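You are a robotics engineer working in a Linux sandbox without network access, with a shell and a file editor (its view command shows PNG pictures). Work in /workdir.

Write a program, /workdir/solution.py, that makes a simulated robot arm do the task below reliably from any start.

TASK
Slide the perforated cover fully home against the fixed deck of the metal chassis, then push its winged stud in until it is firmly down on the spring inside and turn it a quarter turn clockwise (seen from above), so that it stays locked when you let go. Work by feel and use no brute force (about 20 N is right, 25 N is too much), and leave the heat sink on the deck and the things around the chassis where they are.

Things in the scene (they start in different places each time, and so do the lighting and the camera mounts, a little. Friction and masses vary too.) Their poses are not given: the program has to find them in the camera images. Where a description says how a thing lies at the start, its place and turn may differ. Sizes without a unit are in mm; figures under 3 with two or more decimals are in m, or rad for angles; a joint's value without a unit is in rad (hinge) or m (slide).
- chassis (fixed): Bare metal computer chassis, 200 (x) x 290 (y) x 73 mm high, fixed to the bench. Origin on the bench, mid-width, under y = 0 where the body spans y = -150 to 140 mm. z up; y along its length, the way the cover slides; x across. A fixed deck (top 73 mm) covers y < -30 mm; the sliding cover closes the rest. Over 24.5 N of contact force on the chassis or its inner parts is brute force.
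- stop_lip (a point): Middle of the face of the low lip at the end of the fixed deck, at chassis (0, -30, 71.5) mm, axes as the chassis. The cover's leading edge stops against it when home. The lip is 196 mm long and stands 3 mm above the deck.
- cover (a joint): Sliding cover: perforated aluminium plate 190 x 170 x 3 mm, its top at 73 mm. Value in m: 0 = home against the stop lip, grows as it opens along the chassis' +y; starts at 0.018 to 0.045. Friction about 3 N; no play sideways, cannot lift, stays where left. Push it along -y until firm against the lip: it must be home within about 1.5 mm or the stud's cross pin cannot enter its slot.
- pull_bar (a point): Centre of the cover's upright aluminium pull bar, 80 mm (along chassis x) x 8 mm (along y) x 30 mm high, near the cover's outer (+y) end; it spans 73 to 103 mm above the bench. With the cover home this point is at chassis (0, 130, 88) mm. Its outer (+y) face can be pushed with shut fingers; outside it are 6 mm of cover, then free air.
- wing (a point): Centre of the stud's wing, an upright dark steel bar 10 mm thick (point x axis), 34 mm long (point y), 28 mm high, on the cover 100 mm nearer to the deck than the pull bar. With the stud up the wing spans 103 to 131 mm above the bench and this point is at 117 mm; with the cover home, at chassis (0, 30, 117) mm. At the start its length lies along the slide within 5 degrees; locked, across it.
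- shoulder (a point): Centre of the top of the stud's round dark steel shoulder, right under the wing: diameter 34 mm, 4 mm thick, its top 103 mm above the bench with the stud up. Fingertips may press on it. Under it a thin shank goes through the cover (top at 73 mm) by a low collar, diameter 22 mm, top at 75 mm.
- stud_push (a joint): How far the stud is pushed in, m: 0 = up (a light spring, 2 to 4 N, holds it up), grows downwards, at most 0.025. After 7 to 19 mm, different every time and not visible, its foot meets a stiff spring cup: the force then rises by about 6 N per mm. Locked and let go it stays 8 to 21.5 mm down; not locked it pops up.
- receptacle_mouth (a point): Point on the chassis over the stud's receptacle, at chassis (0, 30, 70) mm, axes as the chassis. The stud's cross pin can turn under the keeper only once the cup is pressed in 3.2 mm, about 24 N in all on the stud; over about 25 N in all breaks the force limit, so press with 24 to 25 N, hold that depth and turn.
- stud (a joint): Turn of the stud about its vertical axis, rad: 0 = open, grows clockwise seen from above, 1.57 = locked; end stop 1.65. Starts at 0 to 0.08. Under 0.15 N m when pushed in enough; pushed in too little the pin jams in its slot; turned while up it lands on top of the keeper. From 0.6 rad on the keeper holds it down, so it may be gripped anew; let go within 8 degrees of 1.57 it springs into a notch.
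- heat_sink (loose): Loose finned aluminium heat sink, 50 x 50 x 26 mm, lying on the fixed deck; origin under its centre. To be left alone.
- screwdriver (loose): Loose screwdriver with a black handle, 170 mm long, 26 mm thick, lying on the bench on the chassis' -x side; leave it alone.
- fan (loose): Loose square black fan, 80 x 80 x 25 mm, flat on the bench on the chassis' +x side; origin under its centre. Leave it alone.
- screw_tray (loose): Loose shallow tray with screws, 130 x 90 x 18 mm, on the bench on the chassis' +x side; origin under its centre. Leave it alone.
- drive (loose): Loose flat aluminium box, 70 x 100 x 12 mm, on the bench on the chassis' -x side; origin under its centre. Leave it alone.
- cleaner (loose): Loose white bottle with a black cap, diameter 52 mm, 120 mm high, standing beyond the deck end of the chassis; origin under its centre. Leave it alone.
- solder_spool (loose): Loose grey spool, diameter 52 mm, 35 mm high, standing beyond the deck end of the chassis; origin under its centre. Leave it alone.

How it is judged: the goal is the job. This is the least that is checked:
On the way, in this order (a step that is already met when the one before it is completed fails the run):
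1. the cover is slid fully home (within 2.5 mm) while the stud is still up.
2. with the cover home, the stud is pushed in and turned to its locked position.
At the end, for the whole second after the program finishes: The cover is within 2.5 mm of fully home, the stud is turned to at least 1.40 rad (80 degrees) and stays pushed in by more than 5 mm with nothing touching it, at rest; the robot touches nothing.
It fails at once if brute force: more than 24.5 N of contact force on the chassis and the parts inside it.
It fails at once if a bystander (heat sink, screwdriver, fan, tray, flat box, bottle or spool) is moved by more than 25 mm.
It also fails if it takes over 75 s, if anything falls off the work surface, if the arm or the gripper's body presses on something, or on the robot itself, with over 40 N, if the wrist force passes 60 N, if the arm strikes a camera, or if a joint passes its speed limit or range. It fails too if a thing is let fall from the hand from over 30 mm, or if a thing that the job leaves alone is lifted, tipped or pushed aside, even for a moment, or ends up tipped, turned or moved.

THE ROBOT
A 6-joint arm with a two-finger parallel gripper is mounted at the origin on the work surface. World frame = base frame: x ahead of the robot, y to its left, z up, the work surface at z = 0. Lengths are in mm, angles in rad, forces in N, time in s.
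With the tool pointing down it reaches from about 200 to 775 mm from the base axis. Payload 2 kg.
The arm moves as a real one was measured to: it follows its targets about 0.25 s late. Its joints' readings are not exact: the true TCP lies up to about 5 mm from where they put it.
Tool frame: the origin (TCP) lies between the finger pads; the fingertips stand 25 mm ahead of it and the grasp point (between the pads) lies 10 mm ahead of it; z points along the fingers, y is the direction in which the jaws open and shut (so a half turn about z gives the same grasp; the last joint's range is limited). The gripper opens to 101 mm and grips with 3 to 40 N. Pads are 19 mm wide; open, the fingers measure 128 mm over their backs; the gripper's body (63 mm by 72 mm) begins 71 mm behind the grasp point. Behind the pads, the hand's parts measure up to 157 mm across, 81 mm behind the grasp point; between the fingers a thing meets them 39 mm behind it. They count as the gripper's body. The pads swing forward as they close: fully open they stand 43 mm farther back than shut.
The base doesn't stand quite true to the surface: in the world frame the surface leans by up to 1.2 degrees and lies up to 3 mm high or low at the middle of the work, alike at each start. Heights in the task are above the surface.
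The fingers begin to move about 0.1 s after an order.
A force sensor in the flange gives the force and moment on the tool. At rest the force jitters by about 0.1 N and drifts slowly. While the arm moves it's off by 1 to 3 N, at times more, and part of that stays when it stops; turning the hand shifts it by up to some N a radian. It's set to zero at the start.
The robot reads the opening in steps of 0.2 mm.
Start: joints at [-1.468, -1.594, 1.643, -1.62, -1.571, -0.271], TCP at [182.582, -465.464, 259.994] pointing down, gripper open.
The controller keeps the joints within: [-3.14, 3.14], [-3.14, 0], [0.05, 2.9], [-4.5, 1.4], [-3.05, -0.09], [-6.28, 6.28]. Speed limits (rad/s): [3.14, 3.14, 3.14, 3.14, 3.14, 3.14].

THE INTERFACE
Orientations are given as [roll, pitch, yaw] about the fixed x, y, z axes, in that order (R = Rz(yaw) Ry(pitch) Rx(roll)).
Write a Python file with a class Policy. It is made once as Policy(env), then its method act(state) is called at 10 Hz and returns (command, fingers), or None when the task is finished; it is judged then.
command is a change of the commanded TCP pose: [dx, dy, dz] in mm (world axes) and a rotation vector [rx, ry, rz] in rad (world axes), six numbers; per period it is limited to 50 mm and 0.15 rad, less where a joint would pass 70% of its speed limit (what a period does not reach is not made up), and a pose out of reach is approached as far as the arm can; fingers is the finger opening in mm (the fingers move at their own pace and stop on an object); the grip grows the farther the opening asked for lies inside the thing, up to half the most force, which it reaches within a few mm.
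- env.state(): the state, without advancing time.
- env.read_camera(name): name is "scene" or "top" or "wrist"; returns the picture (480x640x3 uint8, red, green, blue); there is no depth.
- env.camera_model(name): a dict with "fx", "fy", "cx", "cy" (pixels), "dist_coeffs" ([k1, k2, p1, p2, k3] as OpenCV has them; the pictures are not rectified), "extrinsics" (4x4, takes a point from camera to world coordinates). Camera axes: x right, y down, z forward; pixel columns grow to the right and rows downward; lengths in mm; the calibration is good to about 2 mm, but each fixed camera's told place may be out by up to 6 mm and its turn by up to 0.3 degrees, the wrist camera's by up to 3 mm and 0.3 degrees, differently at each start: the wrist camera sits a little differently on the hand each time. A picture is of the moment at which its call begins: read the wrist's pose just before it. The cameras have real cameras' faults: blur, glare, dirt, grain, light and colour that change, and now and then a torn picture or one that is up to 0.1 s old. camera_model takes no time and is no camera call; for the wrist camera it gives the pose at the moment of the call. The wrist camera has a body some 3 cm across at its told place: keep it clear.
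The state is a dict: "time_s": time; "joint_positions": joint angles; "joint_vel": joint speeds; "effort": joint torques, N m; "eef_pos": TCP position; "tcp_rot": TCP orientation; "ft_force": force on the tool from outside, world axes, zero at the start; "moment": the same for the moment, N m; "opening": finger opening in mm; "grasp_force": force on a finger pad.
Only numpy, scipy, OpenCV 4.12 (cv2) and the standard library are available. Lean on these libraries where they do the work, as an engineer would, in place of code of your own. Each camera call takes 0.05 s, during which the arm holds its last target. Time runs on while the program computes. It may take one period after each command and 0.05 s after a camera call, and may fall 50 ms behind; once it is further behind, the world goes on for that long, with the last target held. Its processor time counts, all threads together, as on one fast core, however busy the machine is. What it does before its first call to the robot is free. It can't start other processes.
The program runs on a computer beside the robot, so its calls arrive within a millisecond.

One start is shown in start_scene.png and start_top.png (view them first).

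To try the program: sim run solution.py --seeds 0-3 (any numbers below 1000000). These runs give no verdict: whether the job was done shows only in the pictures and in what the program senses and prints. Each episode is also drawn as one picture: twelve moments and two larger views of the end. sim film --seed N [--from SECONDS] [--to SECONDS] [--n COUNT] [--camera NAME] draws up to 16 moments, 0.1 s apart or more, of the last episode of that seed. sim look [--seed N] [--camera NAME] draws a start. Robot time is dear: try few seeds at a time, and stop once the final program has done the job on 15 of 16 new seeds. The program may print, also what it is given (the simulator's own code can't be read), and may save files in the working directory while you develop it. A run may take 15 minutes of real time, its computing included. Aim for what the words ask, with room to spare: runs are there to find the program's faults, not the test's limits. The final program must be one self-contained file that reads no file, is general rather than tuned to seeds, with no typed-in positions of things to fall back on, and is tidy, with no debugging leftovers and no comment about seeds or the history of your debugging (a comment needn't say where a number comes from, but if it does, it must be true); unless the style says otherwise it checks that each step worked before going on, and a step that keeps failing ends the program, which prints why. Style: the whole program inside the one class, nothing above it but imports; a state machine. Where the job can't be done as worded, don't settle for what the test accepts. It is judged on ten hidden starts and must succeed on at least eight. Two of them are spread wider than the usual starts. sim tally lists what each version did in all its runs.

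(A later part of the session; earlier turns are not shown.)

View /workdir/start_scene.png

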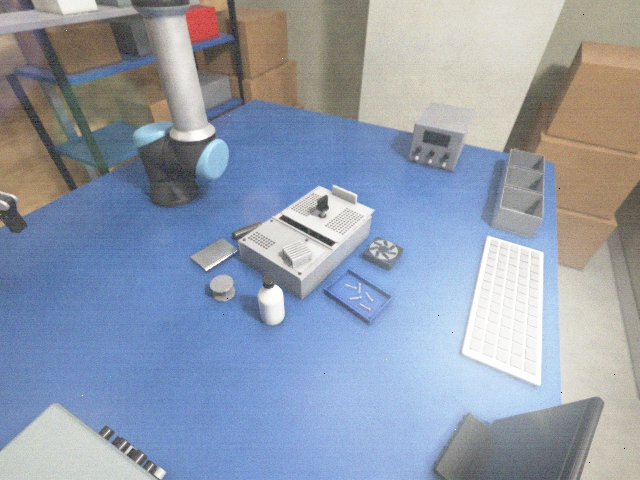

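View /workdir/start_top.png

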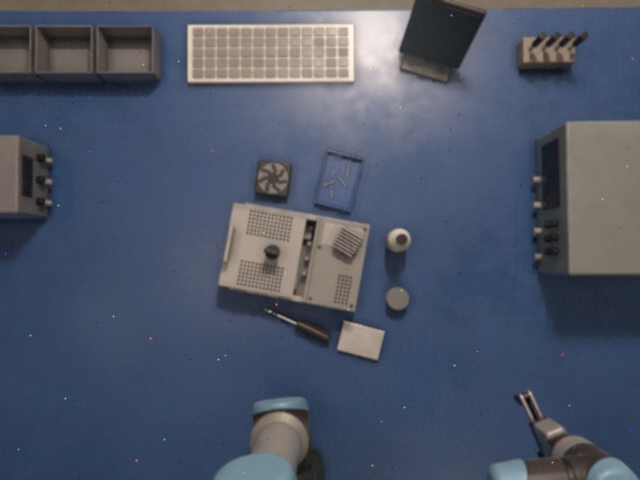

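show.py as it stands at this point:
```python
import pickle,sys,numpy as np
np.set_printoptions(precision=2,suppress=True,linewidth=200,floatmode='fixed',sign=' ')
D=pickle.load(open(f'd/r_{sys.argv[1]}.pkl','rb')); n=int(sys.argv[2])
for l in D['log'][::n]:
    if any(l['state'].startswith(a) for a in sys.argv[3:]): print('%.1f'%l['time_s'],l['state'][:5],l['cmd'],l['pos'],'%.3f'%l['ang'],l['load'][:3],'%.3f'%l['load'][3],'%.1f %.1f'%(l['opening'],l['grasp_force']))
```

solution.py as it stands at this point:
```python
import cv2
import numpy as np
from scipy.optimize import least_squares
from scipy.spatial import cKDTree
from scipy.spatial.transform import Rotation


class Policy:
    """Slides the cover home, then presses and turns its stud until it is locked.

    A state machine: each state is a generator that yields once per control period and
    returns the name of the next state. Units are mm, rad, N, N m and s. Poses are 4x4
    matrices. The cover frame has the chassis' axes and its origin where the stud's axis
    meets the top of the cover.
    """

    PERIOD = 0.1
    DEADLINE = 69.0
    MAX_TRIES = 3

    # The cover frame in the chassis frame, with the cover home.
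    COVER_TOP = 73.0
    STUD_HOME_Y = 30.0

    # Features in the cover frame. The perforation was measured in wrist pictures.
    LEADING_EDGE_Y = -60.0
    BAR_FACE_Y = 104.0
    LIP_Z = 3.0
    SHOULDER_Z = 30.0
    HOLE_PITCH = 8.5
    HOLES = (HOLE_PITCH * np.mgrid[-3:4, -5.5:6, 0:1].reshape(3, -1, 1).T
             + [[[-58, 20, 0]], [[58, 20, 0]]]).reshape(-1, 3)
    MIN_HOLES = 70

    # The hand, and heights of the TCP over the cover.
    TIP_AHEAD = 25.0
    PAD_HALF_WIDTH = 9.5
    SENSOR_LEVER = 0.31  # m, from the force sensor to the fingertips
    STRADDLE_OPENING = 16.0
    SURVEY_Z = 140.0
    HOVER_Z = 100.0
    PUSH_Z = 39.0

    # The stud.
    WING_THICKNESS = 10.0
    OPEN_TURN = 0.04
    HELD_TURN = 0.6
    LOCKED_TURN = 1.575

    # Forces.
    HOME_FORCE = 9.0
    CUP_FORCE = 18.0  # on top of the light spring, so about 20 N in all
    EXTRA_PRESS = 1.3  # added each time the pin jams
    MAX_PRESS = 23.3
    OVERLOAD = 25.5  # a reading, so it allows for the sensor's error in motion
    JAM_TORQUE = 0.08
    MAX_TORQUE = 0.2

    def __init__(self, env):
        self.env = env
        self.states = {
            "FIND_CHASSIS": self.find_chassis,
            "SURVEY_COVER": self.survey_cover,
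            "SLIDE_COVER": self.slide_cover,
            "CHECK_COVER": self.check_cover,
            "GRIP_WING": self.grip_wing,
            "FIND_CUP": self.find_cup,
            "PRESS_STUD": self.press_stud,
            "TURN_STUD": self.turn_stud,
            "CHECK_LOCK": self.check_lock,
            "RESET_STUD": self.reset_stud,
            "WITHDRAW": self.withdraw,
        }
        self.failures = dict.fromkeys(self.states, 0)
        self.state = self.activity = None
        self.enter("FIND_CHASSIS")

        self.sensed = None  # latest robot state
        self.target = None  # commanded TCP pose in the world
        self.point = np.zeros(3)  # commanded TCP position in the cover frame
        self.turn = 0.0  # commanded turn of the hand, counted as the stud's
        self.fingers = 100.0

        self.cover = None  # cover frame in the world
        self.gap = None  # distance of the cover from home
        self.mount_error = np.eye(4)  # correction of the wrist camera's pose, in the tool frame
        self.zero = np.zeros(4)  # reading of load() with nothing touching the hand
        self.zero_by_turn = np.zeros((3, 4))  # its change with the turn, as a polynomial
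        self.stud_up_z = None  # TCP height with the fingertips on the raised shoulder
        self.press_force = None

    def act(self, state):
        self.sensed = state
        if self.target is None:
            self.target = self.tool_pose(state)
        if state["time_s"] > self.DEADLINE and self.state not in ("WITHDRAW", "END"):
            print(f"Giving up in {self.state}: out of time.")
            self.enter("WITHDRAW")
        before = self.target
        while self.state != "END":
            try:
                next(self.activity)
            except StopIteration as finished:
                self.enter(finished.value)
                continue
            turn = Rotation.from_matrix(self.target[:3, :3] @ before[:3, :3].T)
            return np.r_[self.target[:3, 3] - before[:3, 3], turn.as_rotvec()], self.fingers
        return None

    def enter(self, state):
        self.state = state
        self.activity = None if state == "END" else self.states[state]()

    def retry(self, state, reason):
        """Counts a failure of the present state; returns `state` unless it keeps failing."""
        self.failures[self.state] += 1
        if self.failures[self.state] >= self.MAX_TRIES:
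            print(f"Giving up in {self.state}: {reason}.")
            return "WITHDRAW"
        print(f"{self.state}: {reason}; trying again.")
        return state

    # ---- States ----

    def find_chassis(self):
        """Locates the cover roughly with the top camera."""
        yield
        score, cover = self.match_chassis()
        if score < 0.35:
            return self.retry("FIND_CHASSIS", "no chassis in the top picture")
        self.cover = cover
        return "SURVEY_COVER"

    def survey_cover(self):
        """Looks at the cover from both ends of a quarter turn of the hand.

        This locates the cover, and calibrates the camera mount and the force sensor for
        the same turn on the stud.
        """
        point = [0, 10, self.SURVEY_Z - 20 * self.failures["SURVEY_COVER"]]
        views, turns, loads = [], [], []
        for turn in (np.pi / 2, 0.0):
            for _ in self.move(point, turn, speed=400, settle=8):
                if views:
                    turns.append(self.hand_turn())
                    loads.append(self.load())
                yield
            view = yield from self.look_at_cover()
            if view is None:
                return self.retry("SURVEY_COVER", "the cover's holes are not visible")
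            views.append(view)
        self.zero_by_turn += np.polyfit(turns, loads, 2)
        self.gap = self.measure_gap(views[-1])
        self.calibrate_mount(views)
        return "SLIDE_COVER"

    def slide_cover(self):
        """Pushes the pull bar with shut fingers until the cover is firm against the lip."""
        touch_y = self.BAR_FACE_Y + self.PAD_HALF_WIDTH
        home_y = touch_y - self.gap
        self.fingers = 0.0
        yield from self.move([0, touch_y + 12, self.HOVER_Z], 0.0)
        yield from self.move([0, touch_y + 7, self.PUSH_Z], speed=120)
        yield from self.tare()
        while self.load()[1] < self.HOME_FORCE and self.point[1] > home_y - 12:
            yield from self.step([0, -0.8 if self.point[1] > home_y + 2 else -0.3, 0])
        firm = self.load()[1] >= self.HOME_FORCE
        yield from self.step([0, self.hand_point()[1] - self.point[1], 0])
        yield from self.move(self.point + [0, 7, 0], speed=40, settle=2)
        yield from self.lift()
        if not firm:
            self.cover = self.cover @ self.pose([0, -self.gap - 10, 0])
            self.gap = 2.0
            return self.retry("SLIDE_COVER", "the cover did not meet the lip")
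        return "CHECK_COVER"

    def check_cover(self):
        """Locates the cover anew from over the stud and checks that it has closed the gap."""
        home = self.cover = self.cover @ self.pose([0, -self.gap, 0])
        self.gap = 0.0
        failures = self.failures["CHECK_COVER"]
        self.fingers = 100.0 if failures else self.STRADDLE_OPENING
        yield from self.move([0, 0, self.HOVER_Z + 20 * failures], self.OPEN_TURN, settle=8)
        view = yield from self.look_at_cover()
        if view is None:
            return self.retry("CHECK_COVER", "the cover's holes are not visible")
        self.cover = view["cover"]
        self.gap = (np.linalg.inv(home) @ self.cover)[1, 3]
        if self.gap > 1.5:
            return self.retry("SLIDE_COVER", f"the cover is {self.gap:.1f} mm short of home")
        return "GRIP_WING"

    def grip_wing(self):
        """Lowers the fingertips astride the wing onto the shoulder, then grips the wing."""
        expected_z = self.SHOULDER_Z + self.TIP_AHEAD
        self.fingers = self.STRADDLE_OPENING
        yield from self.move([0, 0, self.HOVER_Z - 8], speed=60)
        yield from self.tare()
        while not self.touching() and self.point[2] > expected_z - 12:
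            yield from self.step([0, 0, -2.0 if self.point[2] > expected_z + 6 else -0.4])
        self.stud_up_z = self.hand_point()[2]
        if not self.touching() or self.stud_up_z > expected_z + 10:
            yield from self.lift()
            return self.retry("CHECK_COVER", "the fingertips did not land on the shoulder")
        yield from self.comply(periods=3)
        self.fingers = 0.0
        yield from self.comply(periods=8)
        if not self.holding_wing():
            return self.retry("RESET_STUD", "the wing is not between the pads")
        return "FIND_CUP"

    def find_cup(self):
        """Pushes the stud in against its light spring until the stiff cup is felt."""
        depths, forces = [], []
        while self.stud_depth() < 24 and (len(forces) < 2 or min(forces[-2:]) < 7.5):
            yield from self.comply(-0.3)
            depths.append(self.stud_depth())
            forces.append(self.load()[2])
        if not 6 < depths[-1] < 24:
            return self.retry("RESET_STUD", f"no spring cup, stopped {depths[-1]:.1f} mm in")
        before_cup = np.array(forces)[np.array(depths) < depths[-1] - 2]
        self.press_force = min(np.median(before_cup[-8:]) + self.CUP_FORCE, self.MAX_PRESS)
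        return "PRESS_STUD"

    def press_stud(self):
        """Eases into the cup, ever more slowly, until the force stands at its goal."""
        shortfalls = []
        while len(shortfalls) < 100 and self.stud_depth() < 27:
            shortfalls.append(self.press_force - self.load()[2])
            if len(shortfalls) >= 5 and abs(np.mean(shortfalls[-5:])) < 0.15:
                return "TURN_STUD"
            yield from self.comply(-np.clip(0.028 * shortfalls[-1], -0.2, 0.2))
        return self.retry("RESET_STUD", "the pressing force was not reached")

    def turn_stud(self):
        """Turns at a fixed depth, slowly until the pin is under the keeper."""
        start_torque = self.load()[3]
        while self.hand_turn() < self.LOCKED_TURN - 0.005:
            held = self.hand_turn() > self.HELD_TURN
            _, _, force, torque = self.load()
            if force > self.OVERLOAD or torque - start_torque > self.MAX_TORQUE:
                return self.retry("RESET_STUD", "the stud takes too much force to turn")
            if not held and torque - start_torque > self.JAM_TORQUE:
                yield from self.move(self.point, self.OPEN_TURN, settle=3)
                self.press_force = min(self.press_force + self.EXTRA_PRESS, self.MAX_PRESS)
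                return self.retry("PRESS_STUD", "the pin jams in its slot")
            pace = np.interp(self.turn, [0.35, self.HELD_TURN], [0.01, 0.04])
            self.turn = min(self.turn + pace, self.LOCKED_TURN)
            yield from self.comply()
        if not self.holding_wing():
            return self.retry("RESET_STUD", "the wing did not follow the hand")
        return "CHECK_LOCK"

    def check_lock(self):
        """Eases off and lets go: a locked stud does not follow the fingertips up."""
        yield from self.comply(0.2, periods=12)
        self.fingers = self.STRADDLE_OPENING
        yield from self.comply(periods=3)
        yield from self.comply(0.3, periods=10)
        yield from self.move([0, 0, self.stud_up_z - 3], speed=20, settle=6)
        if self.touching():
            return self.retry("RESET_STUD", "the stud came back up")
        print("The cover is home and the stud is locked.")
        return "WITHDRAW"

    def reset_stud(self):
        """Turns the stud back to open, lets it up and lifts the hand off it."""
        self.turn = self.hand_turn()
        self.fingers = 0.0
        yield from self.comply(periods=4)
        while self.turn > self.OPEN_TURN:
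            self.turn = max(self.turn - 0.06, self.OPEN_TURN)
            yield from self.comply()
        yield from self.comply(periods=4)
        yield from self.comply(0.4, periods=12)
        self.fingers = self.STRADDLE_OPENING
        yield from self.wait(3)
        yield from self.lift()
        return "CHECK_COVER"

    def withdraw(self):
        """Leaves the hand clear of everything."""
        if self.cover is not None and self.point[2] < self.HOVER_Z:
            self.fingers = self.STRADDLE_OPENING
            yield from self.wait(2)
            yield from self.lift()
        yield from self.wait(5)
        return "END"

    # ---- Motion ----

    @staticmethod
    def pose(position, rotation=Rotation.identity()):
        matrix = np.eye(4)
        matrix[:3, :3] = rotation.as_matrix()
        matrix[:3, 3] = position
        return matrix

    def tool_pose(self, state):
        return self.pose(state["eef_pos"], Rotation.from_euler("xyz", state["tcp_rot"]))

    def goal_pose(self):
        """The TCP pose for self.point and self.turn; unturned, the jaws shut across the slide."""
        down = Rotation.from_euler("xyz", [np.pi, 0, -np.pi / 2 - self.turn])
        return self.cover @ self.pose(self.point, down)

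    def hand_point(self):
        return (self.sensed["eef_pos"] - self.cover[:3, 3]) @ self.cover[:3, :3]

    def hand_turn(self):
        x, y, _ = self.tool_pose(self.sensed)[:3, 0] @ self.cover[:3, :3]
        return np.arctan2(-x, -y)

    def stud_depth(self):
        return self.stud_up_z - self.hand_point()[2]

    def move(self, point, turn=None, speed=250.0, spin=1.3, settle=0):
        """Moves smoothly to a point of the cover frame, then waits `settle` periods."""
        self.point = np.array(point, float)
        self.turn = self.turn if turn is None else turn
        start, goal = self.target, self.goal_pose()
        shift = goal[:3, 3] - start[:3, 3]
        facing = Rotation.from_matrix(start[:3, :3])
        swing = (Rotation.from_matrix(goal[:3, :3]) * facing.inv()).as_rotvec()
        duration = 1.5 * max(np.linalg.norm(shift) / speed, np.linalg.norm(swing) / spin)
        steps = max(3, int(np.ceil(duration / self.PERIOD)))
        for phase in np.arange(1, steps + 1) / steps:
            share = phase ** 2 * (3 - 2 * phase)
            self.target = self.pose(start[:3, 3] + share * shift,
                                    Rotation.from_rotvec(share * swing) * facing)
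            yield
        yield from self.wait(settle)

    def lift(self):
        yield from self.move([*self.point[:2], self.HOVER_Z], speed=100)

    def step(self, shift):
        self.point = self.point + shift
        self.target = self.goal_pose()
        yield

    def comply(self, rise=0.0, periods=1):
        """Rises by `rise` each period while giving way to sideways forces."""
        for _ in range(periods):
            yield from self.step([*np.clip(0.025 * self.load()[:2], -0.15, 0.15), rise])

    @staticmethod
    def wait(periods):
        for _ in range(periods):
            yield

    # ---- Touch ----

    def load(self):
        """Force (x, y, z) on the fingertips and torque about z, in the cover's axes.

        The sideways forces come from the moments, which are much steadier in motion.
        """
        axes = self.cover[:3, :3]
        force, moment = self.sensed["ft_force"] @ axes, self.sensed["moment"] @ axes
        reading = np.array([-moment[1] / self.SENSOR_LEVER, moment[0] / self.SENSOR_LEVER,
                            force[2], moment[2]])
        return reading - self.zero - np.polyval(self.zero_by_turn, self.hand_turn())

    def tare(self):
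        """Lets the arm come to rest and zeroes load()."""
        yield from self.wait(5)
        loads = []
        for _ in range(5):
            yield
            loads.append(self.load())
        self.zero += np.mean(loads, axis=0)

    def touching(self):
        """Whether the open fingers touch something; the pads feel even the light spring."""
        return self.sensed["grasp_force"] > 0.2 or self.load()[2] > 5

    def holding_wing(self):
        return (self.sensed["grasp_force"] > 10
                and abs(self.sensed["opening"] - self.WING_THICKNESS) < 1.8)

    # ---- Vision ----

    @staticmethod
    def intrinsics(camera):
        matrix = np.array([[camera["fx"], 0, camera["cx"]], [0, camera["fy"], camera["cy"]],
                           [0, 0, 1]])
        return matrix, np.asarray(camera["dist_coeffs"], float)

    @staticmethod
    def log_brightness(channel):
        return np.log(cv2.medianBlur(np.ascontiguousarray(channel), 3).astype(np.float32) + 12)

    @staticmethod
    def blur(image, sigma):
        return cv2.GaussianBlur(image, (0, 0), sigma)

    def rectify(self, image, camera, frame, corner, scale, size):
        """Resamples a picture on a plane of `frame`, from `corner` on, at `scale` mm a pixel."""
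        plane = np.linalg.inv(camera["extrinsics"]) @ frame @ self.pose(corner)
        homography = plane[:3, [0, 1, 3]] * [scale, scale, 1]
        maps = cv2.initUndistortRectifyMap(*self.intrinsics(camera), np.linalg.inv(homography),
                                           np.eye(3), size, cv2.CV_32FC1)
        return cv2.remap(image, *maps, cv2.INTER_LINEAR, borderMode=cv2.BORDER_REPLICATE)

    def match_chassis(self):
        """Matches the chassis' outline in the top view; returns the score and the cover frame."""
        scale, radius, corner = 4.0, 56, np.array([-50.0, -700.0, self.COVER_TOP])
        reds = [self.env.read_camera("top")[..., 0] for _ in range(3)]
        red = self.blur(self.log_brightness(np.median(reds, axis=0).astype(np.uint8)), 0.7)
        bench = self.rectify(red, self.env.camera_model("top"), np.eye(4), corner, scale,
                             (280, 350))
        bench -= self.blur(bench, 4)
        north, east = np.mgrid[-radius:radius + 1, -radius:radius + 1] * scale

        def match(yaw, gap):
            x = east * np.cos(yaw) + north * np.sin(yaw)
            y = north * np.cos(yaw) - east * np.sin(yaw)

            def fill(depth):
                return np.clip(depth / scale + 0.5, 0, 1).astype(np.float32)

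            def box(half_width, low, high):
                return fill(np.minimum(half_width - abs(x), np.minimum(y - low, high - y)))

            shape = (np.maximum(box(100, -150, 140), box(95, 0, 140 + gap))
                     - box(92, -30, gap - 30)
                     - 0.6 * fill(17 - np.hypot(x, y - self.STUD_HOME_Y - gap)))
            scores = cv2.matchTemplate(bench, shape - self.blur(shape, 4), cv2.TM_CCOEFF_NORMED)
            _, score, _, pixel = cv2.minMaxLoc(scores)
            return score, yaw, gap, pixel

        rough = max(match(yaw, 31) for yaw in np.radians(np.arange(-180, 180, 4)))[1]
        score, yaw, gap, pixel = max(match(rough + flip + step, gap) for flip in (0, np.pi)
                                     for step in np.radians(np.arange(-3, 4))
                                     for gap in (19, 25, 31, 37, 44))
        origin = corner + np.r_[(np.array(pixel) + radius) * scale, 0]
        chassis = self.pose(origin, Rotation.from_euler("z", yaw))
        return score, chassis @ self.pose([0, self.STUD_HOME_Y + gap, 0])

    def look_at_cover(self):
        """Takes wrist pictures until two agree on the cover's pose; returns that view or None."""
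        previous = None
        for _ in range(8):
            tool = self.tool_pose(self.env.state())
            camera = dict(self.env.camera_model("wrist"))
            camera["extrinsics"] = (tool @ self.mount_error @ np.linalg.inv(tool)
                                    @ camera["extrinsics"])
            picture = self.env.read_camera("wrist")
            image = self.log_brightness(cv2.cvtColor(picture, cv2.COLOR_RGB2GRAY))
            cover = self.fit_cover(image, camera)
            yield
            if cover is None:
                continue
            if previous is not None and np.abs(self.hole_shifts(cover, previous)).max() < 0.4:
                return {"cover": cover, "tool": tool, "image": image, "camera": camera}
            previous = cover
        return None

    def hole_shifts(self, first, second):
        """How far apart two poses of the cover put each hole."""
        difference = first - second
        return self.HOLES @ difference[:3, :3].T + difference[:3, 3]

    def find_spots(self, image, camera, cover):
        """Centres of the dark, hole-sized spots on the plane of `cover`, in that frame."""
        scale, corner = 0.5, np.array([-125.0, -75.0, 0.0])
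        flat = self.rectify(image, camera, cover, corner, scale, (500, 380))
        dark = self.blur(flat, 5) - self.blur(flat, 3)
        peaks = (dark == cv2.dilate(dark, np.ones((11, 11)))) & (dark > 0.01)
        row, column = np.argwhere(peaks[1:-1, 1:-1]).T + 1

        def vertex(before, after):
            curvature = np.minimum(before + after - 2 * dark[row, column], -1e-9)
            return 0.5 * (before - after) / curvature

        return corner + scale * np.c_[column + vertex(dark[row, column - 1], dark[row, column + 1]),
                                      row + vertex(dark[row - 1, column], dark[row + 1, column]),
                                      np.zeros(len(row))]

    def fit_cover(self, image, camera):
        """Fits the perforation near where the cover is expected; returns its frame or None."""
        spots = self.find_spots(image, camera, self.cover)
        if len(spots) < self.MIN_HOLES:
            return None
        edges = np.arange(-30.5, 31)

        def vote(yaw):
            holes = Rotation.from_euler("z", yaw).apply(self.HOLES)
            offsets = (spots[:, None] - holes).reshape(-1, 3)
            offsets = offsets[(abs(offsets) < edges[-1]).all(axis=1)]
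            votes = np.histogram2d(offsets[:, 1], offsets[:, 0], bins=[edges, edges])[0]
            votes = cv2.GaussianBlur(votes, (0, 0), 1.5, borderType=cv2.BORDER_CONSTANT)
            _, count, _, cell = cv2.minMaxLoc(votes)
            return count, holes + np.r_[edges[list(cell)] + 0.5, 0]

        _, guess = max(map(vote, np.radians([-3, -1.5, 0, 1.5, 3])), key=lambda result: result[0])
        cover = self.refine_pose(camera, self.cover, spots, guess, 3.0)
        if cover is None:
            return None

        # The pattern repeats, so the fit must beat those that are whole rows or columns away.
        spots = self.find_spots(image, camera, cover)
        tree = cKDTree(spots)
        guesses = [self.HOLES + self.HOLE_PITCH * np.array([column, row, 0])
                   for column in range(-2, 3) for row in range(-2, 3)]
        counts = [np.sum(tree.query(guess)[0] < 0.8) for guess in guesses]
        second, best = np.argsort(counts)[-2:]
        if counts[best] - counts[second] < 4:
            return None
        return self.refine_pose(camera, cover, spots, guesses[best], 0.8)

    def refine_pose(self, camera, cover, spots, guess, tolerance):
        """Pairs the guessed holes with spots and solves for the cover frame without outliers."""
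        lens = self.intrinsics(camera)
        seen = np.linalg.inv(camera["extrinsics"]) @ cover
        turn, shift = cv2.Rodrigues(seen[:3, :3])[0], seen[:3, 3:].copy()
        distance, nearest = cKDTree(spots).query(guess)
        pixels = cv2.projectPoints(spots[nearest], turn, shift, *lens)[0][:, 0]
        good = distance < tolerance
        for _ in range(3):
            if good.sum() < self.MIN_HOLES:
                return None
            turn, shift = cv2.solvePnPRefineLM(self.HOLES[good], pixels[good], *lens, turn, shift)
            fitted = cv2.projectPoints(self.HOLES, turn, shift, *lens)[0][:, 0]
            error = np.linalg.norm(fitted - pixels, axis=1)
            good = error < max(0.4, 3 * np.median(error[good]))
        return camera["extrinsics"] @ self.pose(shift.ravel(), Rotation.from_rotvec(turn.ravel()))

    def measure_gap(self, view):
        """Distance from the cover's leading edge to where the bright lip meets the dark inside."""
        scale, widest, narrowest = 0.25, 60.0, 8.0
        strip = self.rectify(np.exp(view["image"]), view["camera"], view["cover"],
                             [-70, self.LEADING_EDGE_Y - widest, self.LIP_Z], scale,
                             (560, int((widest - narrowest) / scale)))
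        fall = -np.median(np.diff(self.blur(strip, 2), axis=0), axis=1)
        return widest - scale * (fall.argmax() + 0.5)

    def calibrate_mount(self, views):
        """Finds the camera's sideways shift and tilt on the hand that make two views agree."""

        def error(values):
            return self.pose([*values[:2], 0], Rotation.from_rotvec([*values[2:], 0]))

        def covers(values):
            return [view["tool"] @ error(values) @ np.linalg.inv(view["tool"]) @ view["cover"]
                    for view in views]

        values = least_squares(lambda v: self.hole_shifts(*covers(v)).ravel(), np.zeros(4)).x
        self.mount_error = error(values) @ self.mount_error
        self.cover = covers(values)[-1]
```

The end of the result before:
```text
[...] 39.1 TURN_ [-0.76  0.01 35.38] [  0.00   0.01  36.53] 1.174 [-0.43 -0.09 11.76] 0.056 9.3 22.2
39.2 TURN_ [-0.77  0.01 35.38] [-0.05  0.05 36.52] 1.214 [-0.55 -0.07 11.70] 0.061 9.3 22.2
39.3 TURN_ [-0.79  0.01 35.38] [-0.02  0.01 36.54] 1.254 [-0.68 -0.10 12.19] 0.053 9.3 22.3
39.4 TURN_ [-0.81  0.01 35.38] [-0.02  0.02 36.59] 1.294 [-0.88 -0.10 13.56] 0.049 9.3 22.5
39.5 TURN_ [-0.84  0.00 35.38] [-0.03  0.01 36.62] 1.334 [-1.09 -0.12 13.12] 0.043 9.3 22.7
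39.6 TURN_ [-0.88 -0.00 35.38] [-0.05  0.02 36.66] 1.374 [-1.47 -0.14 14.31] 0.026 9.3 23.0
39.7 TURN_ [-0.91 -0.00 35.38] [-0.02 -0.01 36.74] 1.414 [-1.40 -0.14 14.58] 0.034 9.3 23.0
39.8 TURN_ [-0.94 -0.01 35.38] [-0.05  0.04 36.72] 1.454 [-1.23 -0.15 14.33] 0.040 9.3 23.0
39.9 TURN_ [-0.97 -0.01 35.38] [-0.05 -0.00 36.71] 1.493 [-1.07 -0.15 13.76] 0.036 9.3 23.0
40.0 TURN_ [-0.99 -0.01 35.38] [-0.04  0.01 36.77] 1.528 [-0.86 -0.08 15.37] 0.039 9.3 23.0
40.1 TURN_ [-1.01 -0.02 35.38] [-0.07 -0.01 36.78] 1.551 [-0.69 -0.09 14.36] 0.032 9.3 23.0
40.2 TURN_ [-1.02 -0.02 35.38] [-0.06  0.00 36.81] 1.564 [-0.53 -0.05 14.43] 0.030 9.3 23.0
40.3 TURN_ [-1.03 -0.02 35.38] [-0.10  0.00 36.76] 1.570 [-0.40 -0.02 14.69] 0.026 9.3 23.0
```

```bash
cd /workdir; cat solution.py wrap.txt > dev.py; cat >> dev.py <<'E'
    def holding_wing(s):
        return s.failures['GRIP_WING']>0 and super().holding_wing()
Policy.CUP_FORCE=6.5; Policy.EXTRA_PRESS=11
E
sim run dev.py --seeds 3; python3 show.py 535_9 1 TURN | sed -n 15,45p;  python3 show.py 535_9 3 RESET CHECK_L
```

```text
seed 3: ran (65.16 s, 0.31 s of it while the program computed)
  peaks (forces smoothed over 0.04 s; joint_speed as a share of its limit): {'wrist_N': 22.42, 'joint_speed': 0.6}
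  printed:
    0.0 FIND_CHASSIS gap None
    key 535_9
    0.1 SURVEY_COVER gap None
    7.0 SLIDE_COVER gap 37.38
    17.8 CHECK_COVER gap 0.0
    19.7 GRIP_WING gap -0.75
    GRIP_WING: the wing is not between the pads; trying again.
    26.1 RESET_STUD gap -0.75
    29.2 CHECK_COVER gap 0.0
    30.6 GRIP_WING gap -0.41
    37.0 FIND_CUP gap -0.41
    41.2 PRESS_STUD gap -0.41
    42.8 TURN_STUD gap -0.41
    TURN_STUD: the pin jams in its slot; trying again.
    47.1 PRESS_STUD gap -0.41
    51.3 TURN_STUD gap -0.41
    58.6 CHECK_LOCK gap -0.41
    The cover is home and the stud is locked.
    up 51.4 knee 11.0 spring 2.61 slope 4.41 cupdepth 3.92 goal 20.11 | turn Fz 8.6..21.0 Mz 0.102 lat 0.4 | press lat 2.1 slide 10.8
    62.4 WITHDRAW gap -0.41
    63.9 END gap -0.41
seed 3 drawn, picture: /workdir/pics/film_11_3.png
1 run
44.2 TURN_ [-0.46  0.36 38.09] [-0.02  0.02 38.93] 0.156 [ 0.11  0.09  9.27] 0.015 9.3 21.7
44.3 TURN_ [-0.46  0.36 38.09] [-0.05  0.00 38.91] 0.166 [ 0.11  0.07  9.35] 0.018 9.3 21.7
44.4 TURN_ [-0.46  0.36 38.09] [-0.02 -0.00 38.96] 0.176 [ 0.14  0.08  9.59] 0.023 9.3 21.7
44.5 TURN_ [-0.45  0.36 38.09] [-0.06 -0.01 38.94] 0.186 [ 0.11  0.08  9.58] 0.015 9.3 21.7
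44.6 TURN_ [-0.45  0.36 38.09] [ 0.00 -0.01 38.95] 0.196 [ 0.13  0.09  9.14] 0.017 9.3 21.7
44.7 TURN_ [-0.45  0.37 38.09] [-0.00  0.00 38.96] 0.206 [ 0.14  0.10  9.16] 0.020 9.3 21.7
44.8 TURN_ [-0.44  0.37 38.09] [  0.01   0.02  38.96] 0.216 [ 0.15  0.08  9.30] 0.021 9.3 21.7
44.9 TURN_ [-0.44  0.37 38.09] [  0.04   0.00  38.95] 0.226 [ 0.14  0.10  9.08] 0.019 9.3 21.7
45.0 TURN_ [-0.44  0.37 38.09] [  0.01   0.05  38.92] 0.236 [ 0.14  0.09  9.17] 0.015 9.3 21.7
45.1 TURN_ [-0.43  0.38 38.09] [-0.01  0.03 38.91] 0.246 [ 0.11  0.11  9.09] 0.022 9.3 21.7
45.2 TURN_ [-0.43  0.38 38.09] [  0.00   0.03  38.93] 0.256 [ 0.10  0.09  9.03] 0.029 9.3 21.7
45.3 TURN_ [-0.43  0.38 38.09] [  0.03   0.01  38.96] 0.266 [ 0.13  0.09  9.12] 0.028 9.3 21.7
45.4 TURN_ [-0.43  0.38 38.09] [  0.01   0.05  38.92] 0.276 [ 0.08  0.09  9.16] 0.031 9.3 21.7
45.5 TURN_ [-0.42  0.38 38.09] [  0.02   0.01  38.96] 0.286 [ 0.10  0.05  9.52] 0.036 9.3 21.7
45.6 TURN_ [-0.42  0.39 38.09] [  0.02   0.04  38.95] 0.296 [ 0.10  0.03  9.48] 0.041 9.3 21.7
45.7 TURN_ [-0.42  0.38 38.09] [  0.01   0.03  38.95] 0.306 [ 0.08 -0.01  9.71] 0.045 9.3 21.7
45.8 TURN_ [-0.42  0.38 38.09] [  0.00   0.01  38.92] 0.316 [ 0.07 -0.05  9.42] 0.056 9.3 21.7
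45.9 TURN_ [-0.42  0.38 38.09] [  0.04   0.05  38.96] 0.326 [ 0.06 -0.06  9.57] 0.059 9.3 21.7
46.0 TURN_ [-0.41  0.38 38.09] [-0.01 -0.00 38.90] 0.336 [ 0.06 -0.08  9.39] 0.069 9.3 21.7
46.1 TURN_ [-0.41  0.38 38.09] [  0.01   0.00  38.95] 0.346 [ 0.05 -0.08  9.37] 0.080 9.3 21.7
46.2 TURN_ [-0.41  0.38 38.09] [  0.05   0.03  38.97] 0.356 [ 0.01 -0.08  8.88] 0.084 9.3 21.8
46.3 TURN_ [-0.41  0.38 38.09] [  0.01   0.01  38.93] 0.367 [ 0.01 -0.11  9.46] 0.102 9.3 21.9
46.4 TURN_ [-0.41  0.38 38.09] [-0.01 -0.01 38.93] 0.378 [-0.06 -0.10  9.38] 0.102 9.3 21.9
46.5 TURN_ [-0.41  0.38 38.09] [ 0.01 -0.01 38.92] 0.375 [-0.01 -0.07  9.72] 0.051 9.3 21.8
46.6 TURN_ [-0.41  0.38 38.09] [  0.05   0.03  38.96] 0.341 [-0.01  0.03  8.60] 0.002 9.3 21.7
46.7 TURN_ [-0.41  0.38 38.09] [  0.04   0.01  38.95] 0.277 [-0.02  0.11  9.91] -0.021 9.3 21.8
46.8 TURN_ [-0.41  0.38 38.09] [  0.01   0.00  38.94] 0.198 [-0.10  0.17 10.09] -0.025 9.3 21.8
46.9 TURN_ [-0.41  0.38 38.09] [  0.01   0.02  38.93] 0.129 [-0.20  0.19  9.59] -0.022 9.3 21.8
47.0 TURN_ [-0.41  0.38 38.09] [  0.01   0.00  38.95] 0.085 [-0.24  0.21  9.30] -0.025 9.3 21.8
51.3 TURN_ [-1.21  0.89 34.73] [-0.25  0.12 36.52] 0.040 [-0.08  0.08 20.16] -0.015 9.3 24.0
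51.4 TURN_ [-1.21  0.90 34.73] [-0.23  0.11 36.53] 0.040 [-0.07  0.08 19.78] -0.014 9.3 24.0
26.1 RESET [  0.01   0.01  50.40] [ 0.04 -0.03 50.55] 0.040 [ 0.11 -0.06  1.23] 0.010 9.3 20.0
26.4 RESET [  0.02   0.01  50.40] [ 0.05 -0.05 50.54] 0.040 [ 0.08 -0.02  1.36] 0.011 9.3 20.0
26.7 RESET [  0.02   0.01  50.40] [ 0.05 -0.03 50.49] 0.040 [ 0.05 -0.02  1.75] 0.012 9.3 20.0
27.0 RESET [  0.02   0.01  50.80] [ 0.07 -0.08 50.52] 0.040 [-0.01  0.03  1.58] 0.008 9.3 20.0
27.3 RESET [  0.02   0.01  52.00] [ 0.04 -0.03 50.88] 0.040 [ 0.04  0.04  0.91] 0.004 9.3 20.0
27.6 RESET [  0.01   0.02  53.20] [ 0.04 -0.01 51.95] 0.040 [-0.19  0.22  0.37] 0.004 9.3 20.0
27.9 RESET [ 0.14 -0.08 54.40] [-0.12  0.06 52.61] 0.040 [ 3.07 -2.43 -9.92] 0.004 9.3 18.2
28.2 RESET [ 0.36 -0.25 55.20] [-0.24  0.22 52.94] 0.040 [  5.20  -3.60 -20.36] 0.028 9.3 18.5
28.5 RESET [ 0.36 -0.25 57.68] [ 0.30 -0.21 55.04] 0.040 [ 0.03  0.01 -0.39] 0.007 16.0 0.0
28.8 RESET [ 0.36 -0.25 82.37] [ 0.30 -0.20 58.72] 0.040 [ 0.02  0.03 -0.66] 0.002 16.0 0.0
29.1 RESET [  0.36  -0.25 100.00] [ 0.48 -0.32 79.10] 0.040 [ 0.04 -0.00 -0.75] 0.004 16.0 0.0
58.6 CHECK [-1.00  0.75 34.93] [-0.04 -0.07 36.55] 1.573 [-0.09 -0.38 20.03] 0.014 9.3 24.1
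58.9 CHECK [-1.00  0.72 35.53] [-0.06 -0.10 36.70] 1.575 [ 0.19 -0.52 18.93] 0.017 9.3 23.9
59.2 CHECK [-0.95  0.66 36.13] [-0.07 -0.09 37.11] 1.575 [ 0.90 -0.83 17.04] 0.018 9.3 23.4
59.5 CHECK [-0.85  0.59 36.73] [-0.09 -0.06 37.54] 1.575 [ 1.37 -1.12 14.80] 0.024 9.3 23.0
59.8 CHECK [-0.73  0.49 37.13] [-0.06 -0.07 38.01] 1.575 [ 1.60 -1.25 13.02] 0.021 9.3 22.6
60.1 CHECK [-0.66  0.48 37.43] [-0.19  0.16 38.01] 1.575 [  0.49   0.43  10.41] -0.005 15.8 5.0
60.4 CHECK [-0.60  0.52 38.33] [-0.23  0.27 38.11] 1.575 [ 1.38  0.42  6.42] 0.005 15.8 3.1
60.7 CHECK [-0.50  0.52 39.23] [-0.51  0.48 38.38] 1.575 [ 0.24 -0.08  0.20] 0.006 16.0 0.1
61.0 CHECK [-0.50  0.52 40.13] [-0.52  0.53 39.12] 1.575 [ 0.02  0.03  0.74] -0.004 16.0 0.0
61.3 CHECK [-0.30  0.31 43.40] [-0.52  0.52 40.07] 1.575 [ 0.01  0.03  0.08] -0.003 16.0 0.0
61.6 CHECK [-0.03  0.03 47.98] [-0.34  0.33 43.08] 1.575 [ 0.03  0.02  0.55] -0.006 16.0 0.0
61.9 CHECK [  0.00   0.00  48.44] [-0.10  0.07 47.15] 1.575 [ 0.04  0.04 -0.29] -0.003 16.0 0.0
62.2 CHECK [  0.00   0.00  48.44] [-0.04  0.03 48.28] 1.575 [ 0.04  0.01 -0.08] -0.003 16.0 0.0
```

```bash
cd /workdir; python3 - <<'E'
s=open('solution.py').read()
for a,b in [('''        yield from self.comply(0.2, periods=12)
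        self.fingers = self.STRADDLE_OPENING
        yield from self.comply(periods=3)
        yield from self.comply(0.3, periods=10)
''','''        yield from self.let_go()
'''),('''        yield from self.comply(0.4, periods=12)
        self.fingers = self.STRADDLE_OPENING
        yield from self.wait(3)
''','''        yield from self.let_go()
'''),('''    @staticmethod
    def wait(''','''    def let_go(self):
        """Takes most of the pressure off the stud, opens the jaws and backs off a little."""
        for _ in range(15):
            if self.load()[2] < self.RELEASE_FORCE:
                break
            yield from self.comply(0.2)
        self.fingers = self.STRADDLE_OPENING
        yield from self.comply(periods=3)
        yield from self.comply(0.3, periods=10)

    @staticmethod
    def wait('''),('''    MAX_PRESS = 23.3
''','''    MAX_PRESS = 23.3
    RELEASE_FORCE = 14.0
'''),('''        if not firm:
''','''        if not firm:
            # The cover came along with the hand; feel for the lip from where it is now.
''')]:
    assert s.count(a)==1,a; s=s.replace(a,b)
open('solution.py','w').write(s)
E
sim run solution.py --seeds 100-107
```

```text
seed 100: ran (51.21 s, 0.26 s of it while the program computed)
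  peaks (forces smoothed over 0.04 s; joint_speed as a share of its limit): {'wrist_N': 20.18, 'joint_speed': 0.66}
  printed:
    The cover is home and the stud is locked.
seed 101: ran (50.89 s, 0.24 s of it while the program computed)
  peaks (forces smoothed over 0.04 s; joint_speed as a share of its limit): {'wrist_N': 19.95, 'joint_speed': 0.67}
  printed:
    The cover is home and the stud is locked.
seed 102: ran (47.55 s, 0.3 s of it while the program computed)
  peaks (forces smoothed over 0.04 s; joint_speed as a share of its limit): {'wrist_N': 19.93, 'joint_speed': 0.68}
  printed:
    The cover is home and the stud is locked.
seed 103: ran (48.77 s, 0.32 s of it while the program computed)
  peaks (forces smoothed over 0.04 s; joint_speed as a share of its limit): {'wrist_N': 20.18, 'joint_speed': 0.65}
  printed:
    The cover is home and the stud is locked.
seed 104: ran (47.03 s, 0.28 s of it while the program computed)
  peaks (forces smoothed over 0.04 s; joint_speed as a share of its limit): {'wrist_N': 19.76, 'joint_speed': 0.68}
  printed:
    The cover is home and the stud is locked.
seed 105: ran (48.48 s, 0.33 s of it while the program computed)
  peaks (forces smoothed over 0.04 s; joint_speed as a share of its limit): {'wrist_N': 19.78, 'joint_speed': 0.62}
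  printed:
    The cover is home and the stud is locked.
seed 106: ran (48.26 s, 0.31 s of it while the program computed)
  peaks (forces smoothed over 0.04 s; joint_speed as a share of its limit): {'wrist_N': 19.96, 'joint_speed': 0.66}
  printed:
    The cover is home and the stud is locked.
seed 107: ran (44.75 s, 0.3 s of it while the program computed)
  peaks (forces smoothed over 0.04 s; joint_speed as a share of its limit): {'wrist_N': 19.83, 'joint_speed': 0.67}
  printed:
    The cover is home and the stud is locked.
seed 100 drawn, picture: /workdir/pics/film_19_100.png
seed 101 drawn, picture: /workdir/pics/film_19_101.png
seed 102 drawn, picture: /workdir/pics/film_19_102.png
seed 103 drawn, picture: /workdir/pics/film_19_103.png
seed 104 drawn, picture: /workdir/pics/film_19_104.png
seed 105 drawn, picture: /workdir/pics/film_19_105.png
seed 106 drawn, picture: /workdir/pics/film_19_106.png
seed 107 drawn, picture: /workdir/pics/film_19_107.png
8 run
```

```bash
cd /workdir; cat > ends.py <<'E'
import cv2,numpy as np,glob,sys
a=int(sys.argv[1])
O=[cv2.resize(cv2.imread(sorted(glob.glob(f'pics/film_*_{s}.png'))[-1])[675:],None,fx=.85,fy=.85,interpolation=cv2.INTER_AREA) for s in range(a,a+8)]
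cv2.imwrite('m.png',np.vstack([np.hstack(O[k:k+2]) for k in range(0,8,2)]))
E
python3 ends.py 100
```

View /workdir/m.png

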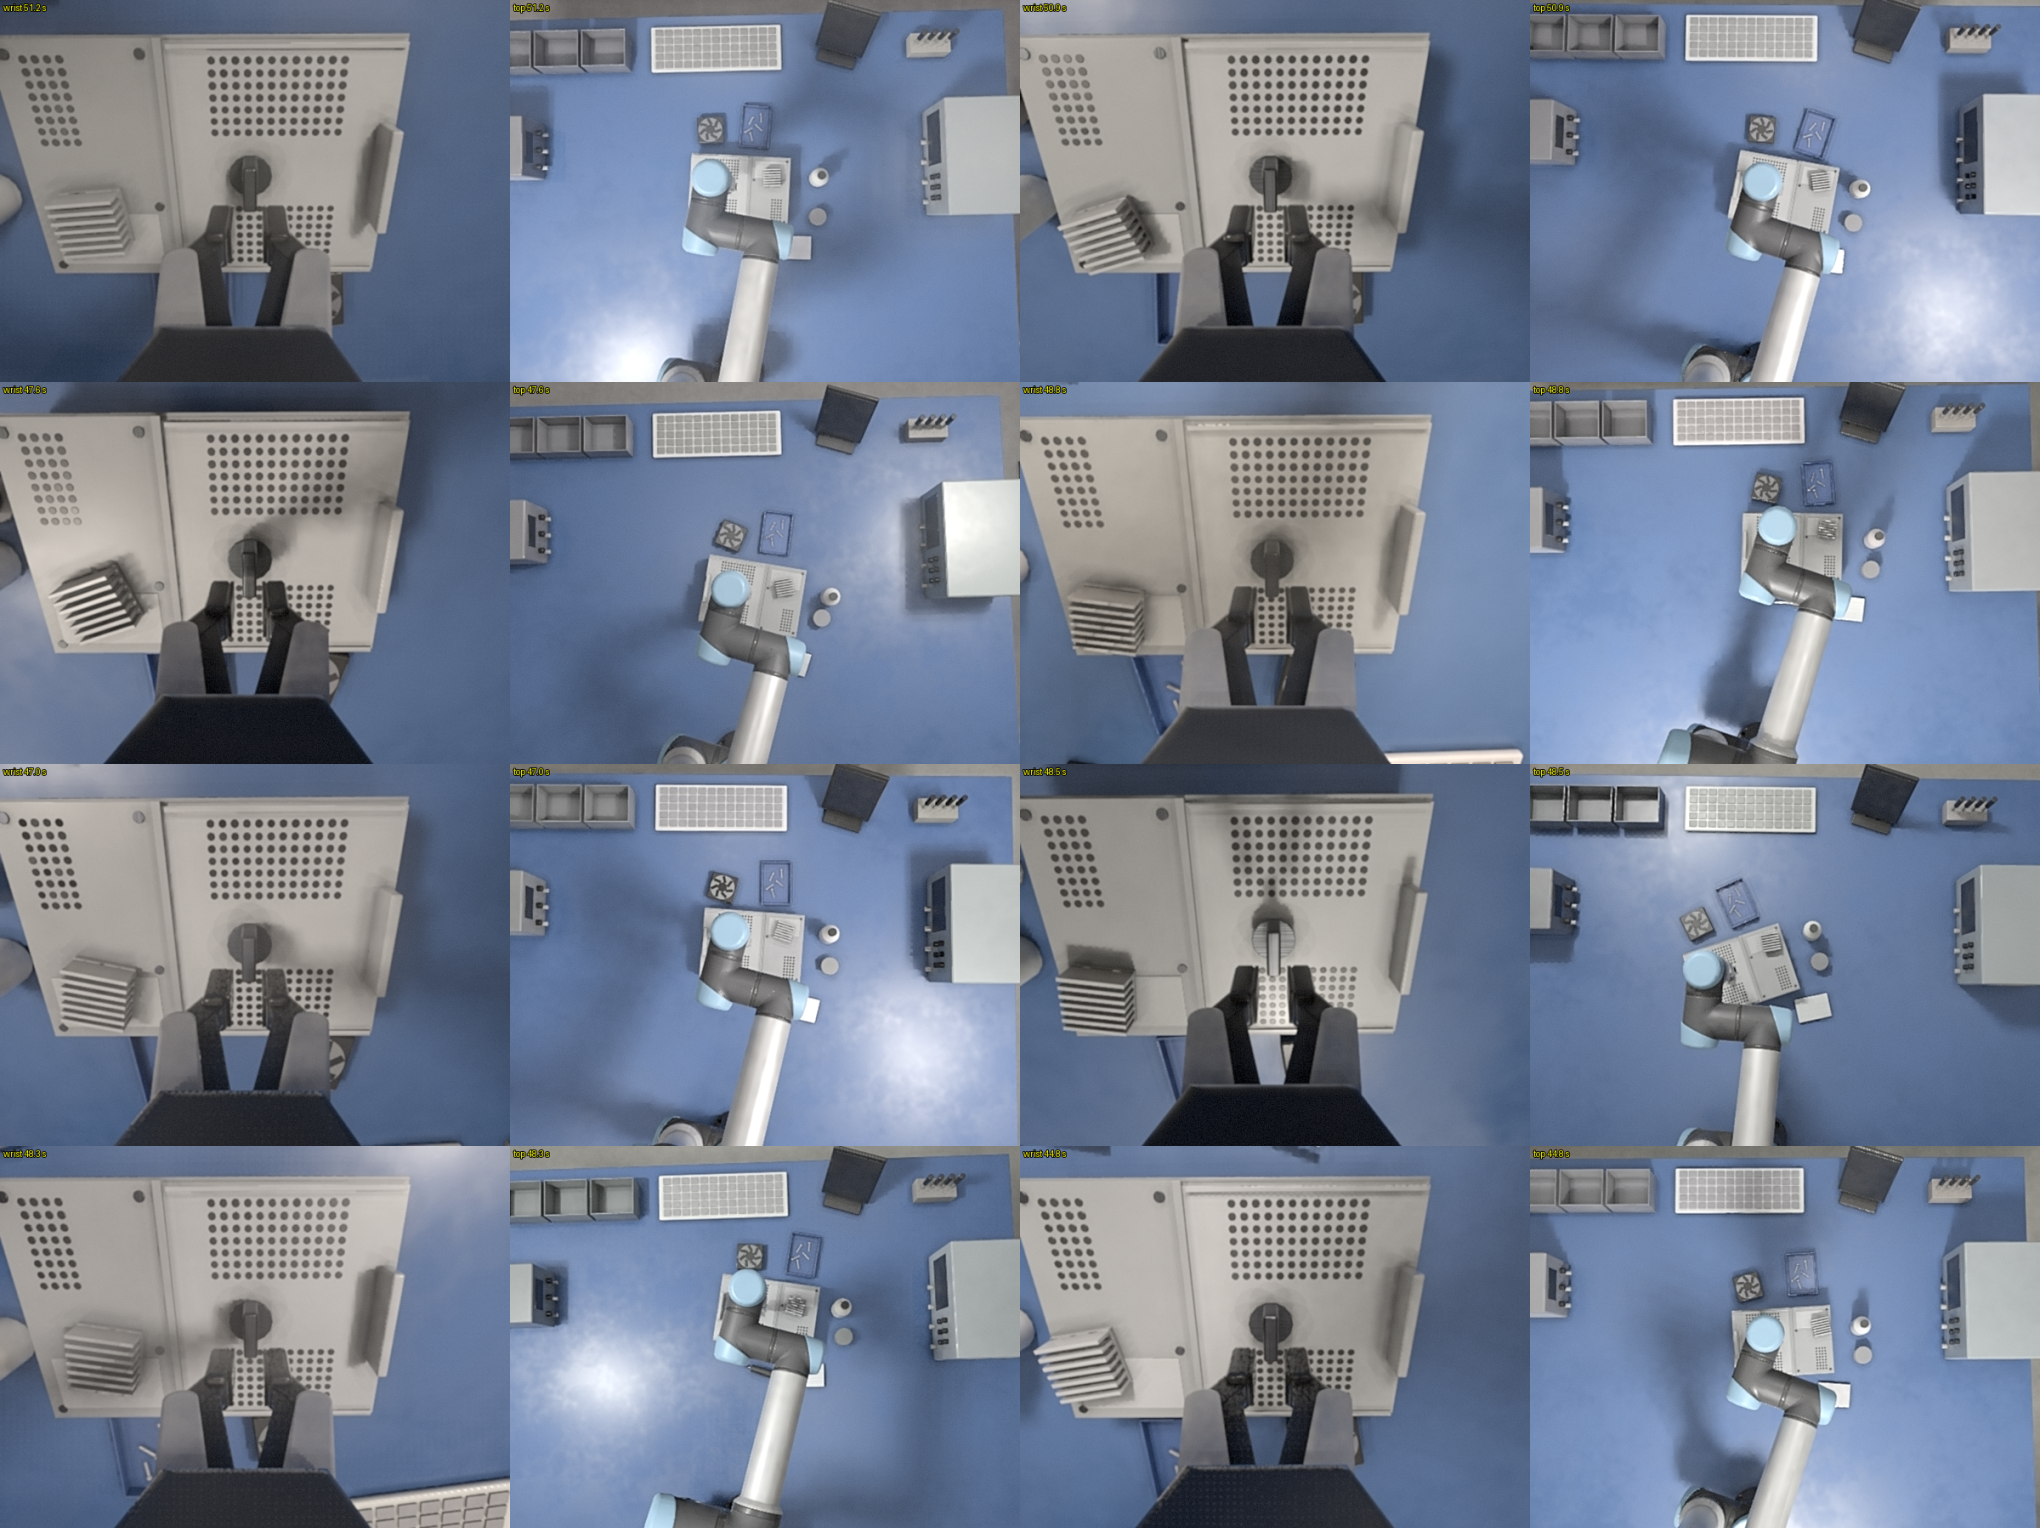

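```bash
cd /workdir; python3 - <<'E'
s=open('solution.py').read()
for a,b in [('''        self.target = None  # commanded TCP pose in the world
''','''        self.target = None  # wanted TCP pose in the world
        self.commanded = None  # TCP pose that the controller holds
'''),('''            self.target = self.tool_pose(state)
''','''            self.synchronise()
'''),('''        before = self.target
''',''),('''            turn = Rotation.from_matrix(self.target[:3, :3] @ before''','''            before, self.commanded = self.commanded, self.target
            turn = Rotation.from_matrix(self.target[:3, :3] @ before'''),
('speed=400, settle=8','speed=330, settle=8'),('spin=1.3','spin=1.1'),
('''            view = yield from self.look_at_cover()
            if view is None:
                return self.retry("SURVEY''','''            view = yield from self.look_at_cover()
            self.synchronise()
            if view is None:
                return self.retry("SURVEY'''),
('''    def goal_pose(self):''','''    def synchronise(self):
        """Takes the resting arm's pose as the commanded one: speed limits can cut moves short."""
        self.target = self.commanded = self.tool_pose(self.sensed)

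    def goal_pose(self):'''),
("# commanded TCP position in","# wanted TCP position in"),("# commanded turn of","# wanted turn of")]:
    assert s.count(a)==1,a; s=s.replace(a,b)
open('solution.py','w').write(s)
E
cat solution.py wrap.txt > dev.py; sim run dev.py --seeds 11;  cat >> dev.py <<'E'
    def holding_wing(s):
        return s.failures['GRIP_WING']>0 and super().holding_wing()
    def reset_stud(s):
        r=yield from super().reset_stud()
        print('reset min Fz',min(l['load'][2] for l in s.log if l['state']=='RESET_STUD')); return r
E
sim run dev.py --seeds 28
```

```text
seed 11: ran (48.9 s, 0.35 s of it while the program computed)
  peaks (forces smoothed over 0.04 s; joint_speed as a share of its limit): {'wrist_N': 20.03, 'joint_speed': 0.52}
  printed:
    0.0 FIND_CHASSIS gap None
    key 428_-39
    0.1 SURVEY_COVER gap None
    8.0 SLIDE_COVER gap 43.12
    19.4 CHECK_COVER gap 0.0
    21.3 GRIP_WING gap -0.7
    27.3 FIND_CUP gap -0.7
    31.4 PRESS_STUD gap -0.7
    35.2 TURN_STUD gap -0.7
    42.5 CHECK_LOCK gap -0.7
    The cover is home and the stud is locked.
    up 53.0 knee 10.5 spring 2.16 slope 4.33 cupdepth 4.12 goal 20.22 | turn Fz 19.3..20.8 Mz 0.025 lat 0.3 | press lat 2.9 slide 11.2
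    46.1 WITHDRAW gap -0.7
    47.6 END gap -0.7
seed 11 drawn, picture: /workdir/pics/film_20_11.png
1 run
seed 28: ran (60.46 s, 0.31 s of it while the program computed)
  peaks (forces smoothed over 0.04 s; joint_speed as a share of its limit): {'wrist_N': 20.67, 'joint_speed': 0.5}
  printed:
    0.0 FIND_CHASSIS gap None
    key 586_-45
    0.1 SURVEY_COVER gap None
    8.8 SLIDE_COVER gap 36.62
    19.1 CHECK_COVER gap 0.0
    21.0 GRIP_WING gap -0.04
    GRIP_WING: the wing is not between the pads; trying again.
    26.7 RESET_STUD gap -0.04
    reset min Fz -1.431494518141484
    29.6 CHECK_COVER gap 0.0
    31.0 GRIP_WING gap 0.02
    36.7 FIND_CUP gap 0.02
    41.9 PRESS_STUD gap 0.02
    46.4 TURN_STUD gap 0.02
    53.7 CHECK_LOCK gap 0.02
    The cover is home and the stud is locked.
    up 54.2 knee 13.5 spring 2.35 slope 4.16 cupdepth 4.31 goal 20.31 | turn Fz 19.8..21.3 Mz 0.032 lat 0.1 | press lat 2.4 slide 11.7
    57.7 WITHDRAW gap 0.02
    59.2 END gap 0.02
seed 28 drawn, picture: /workdir/pics/film_21_28.png
1 run
```

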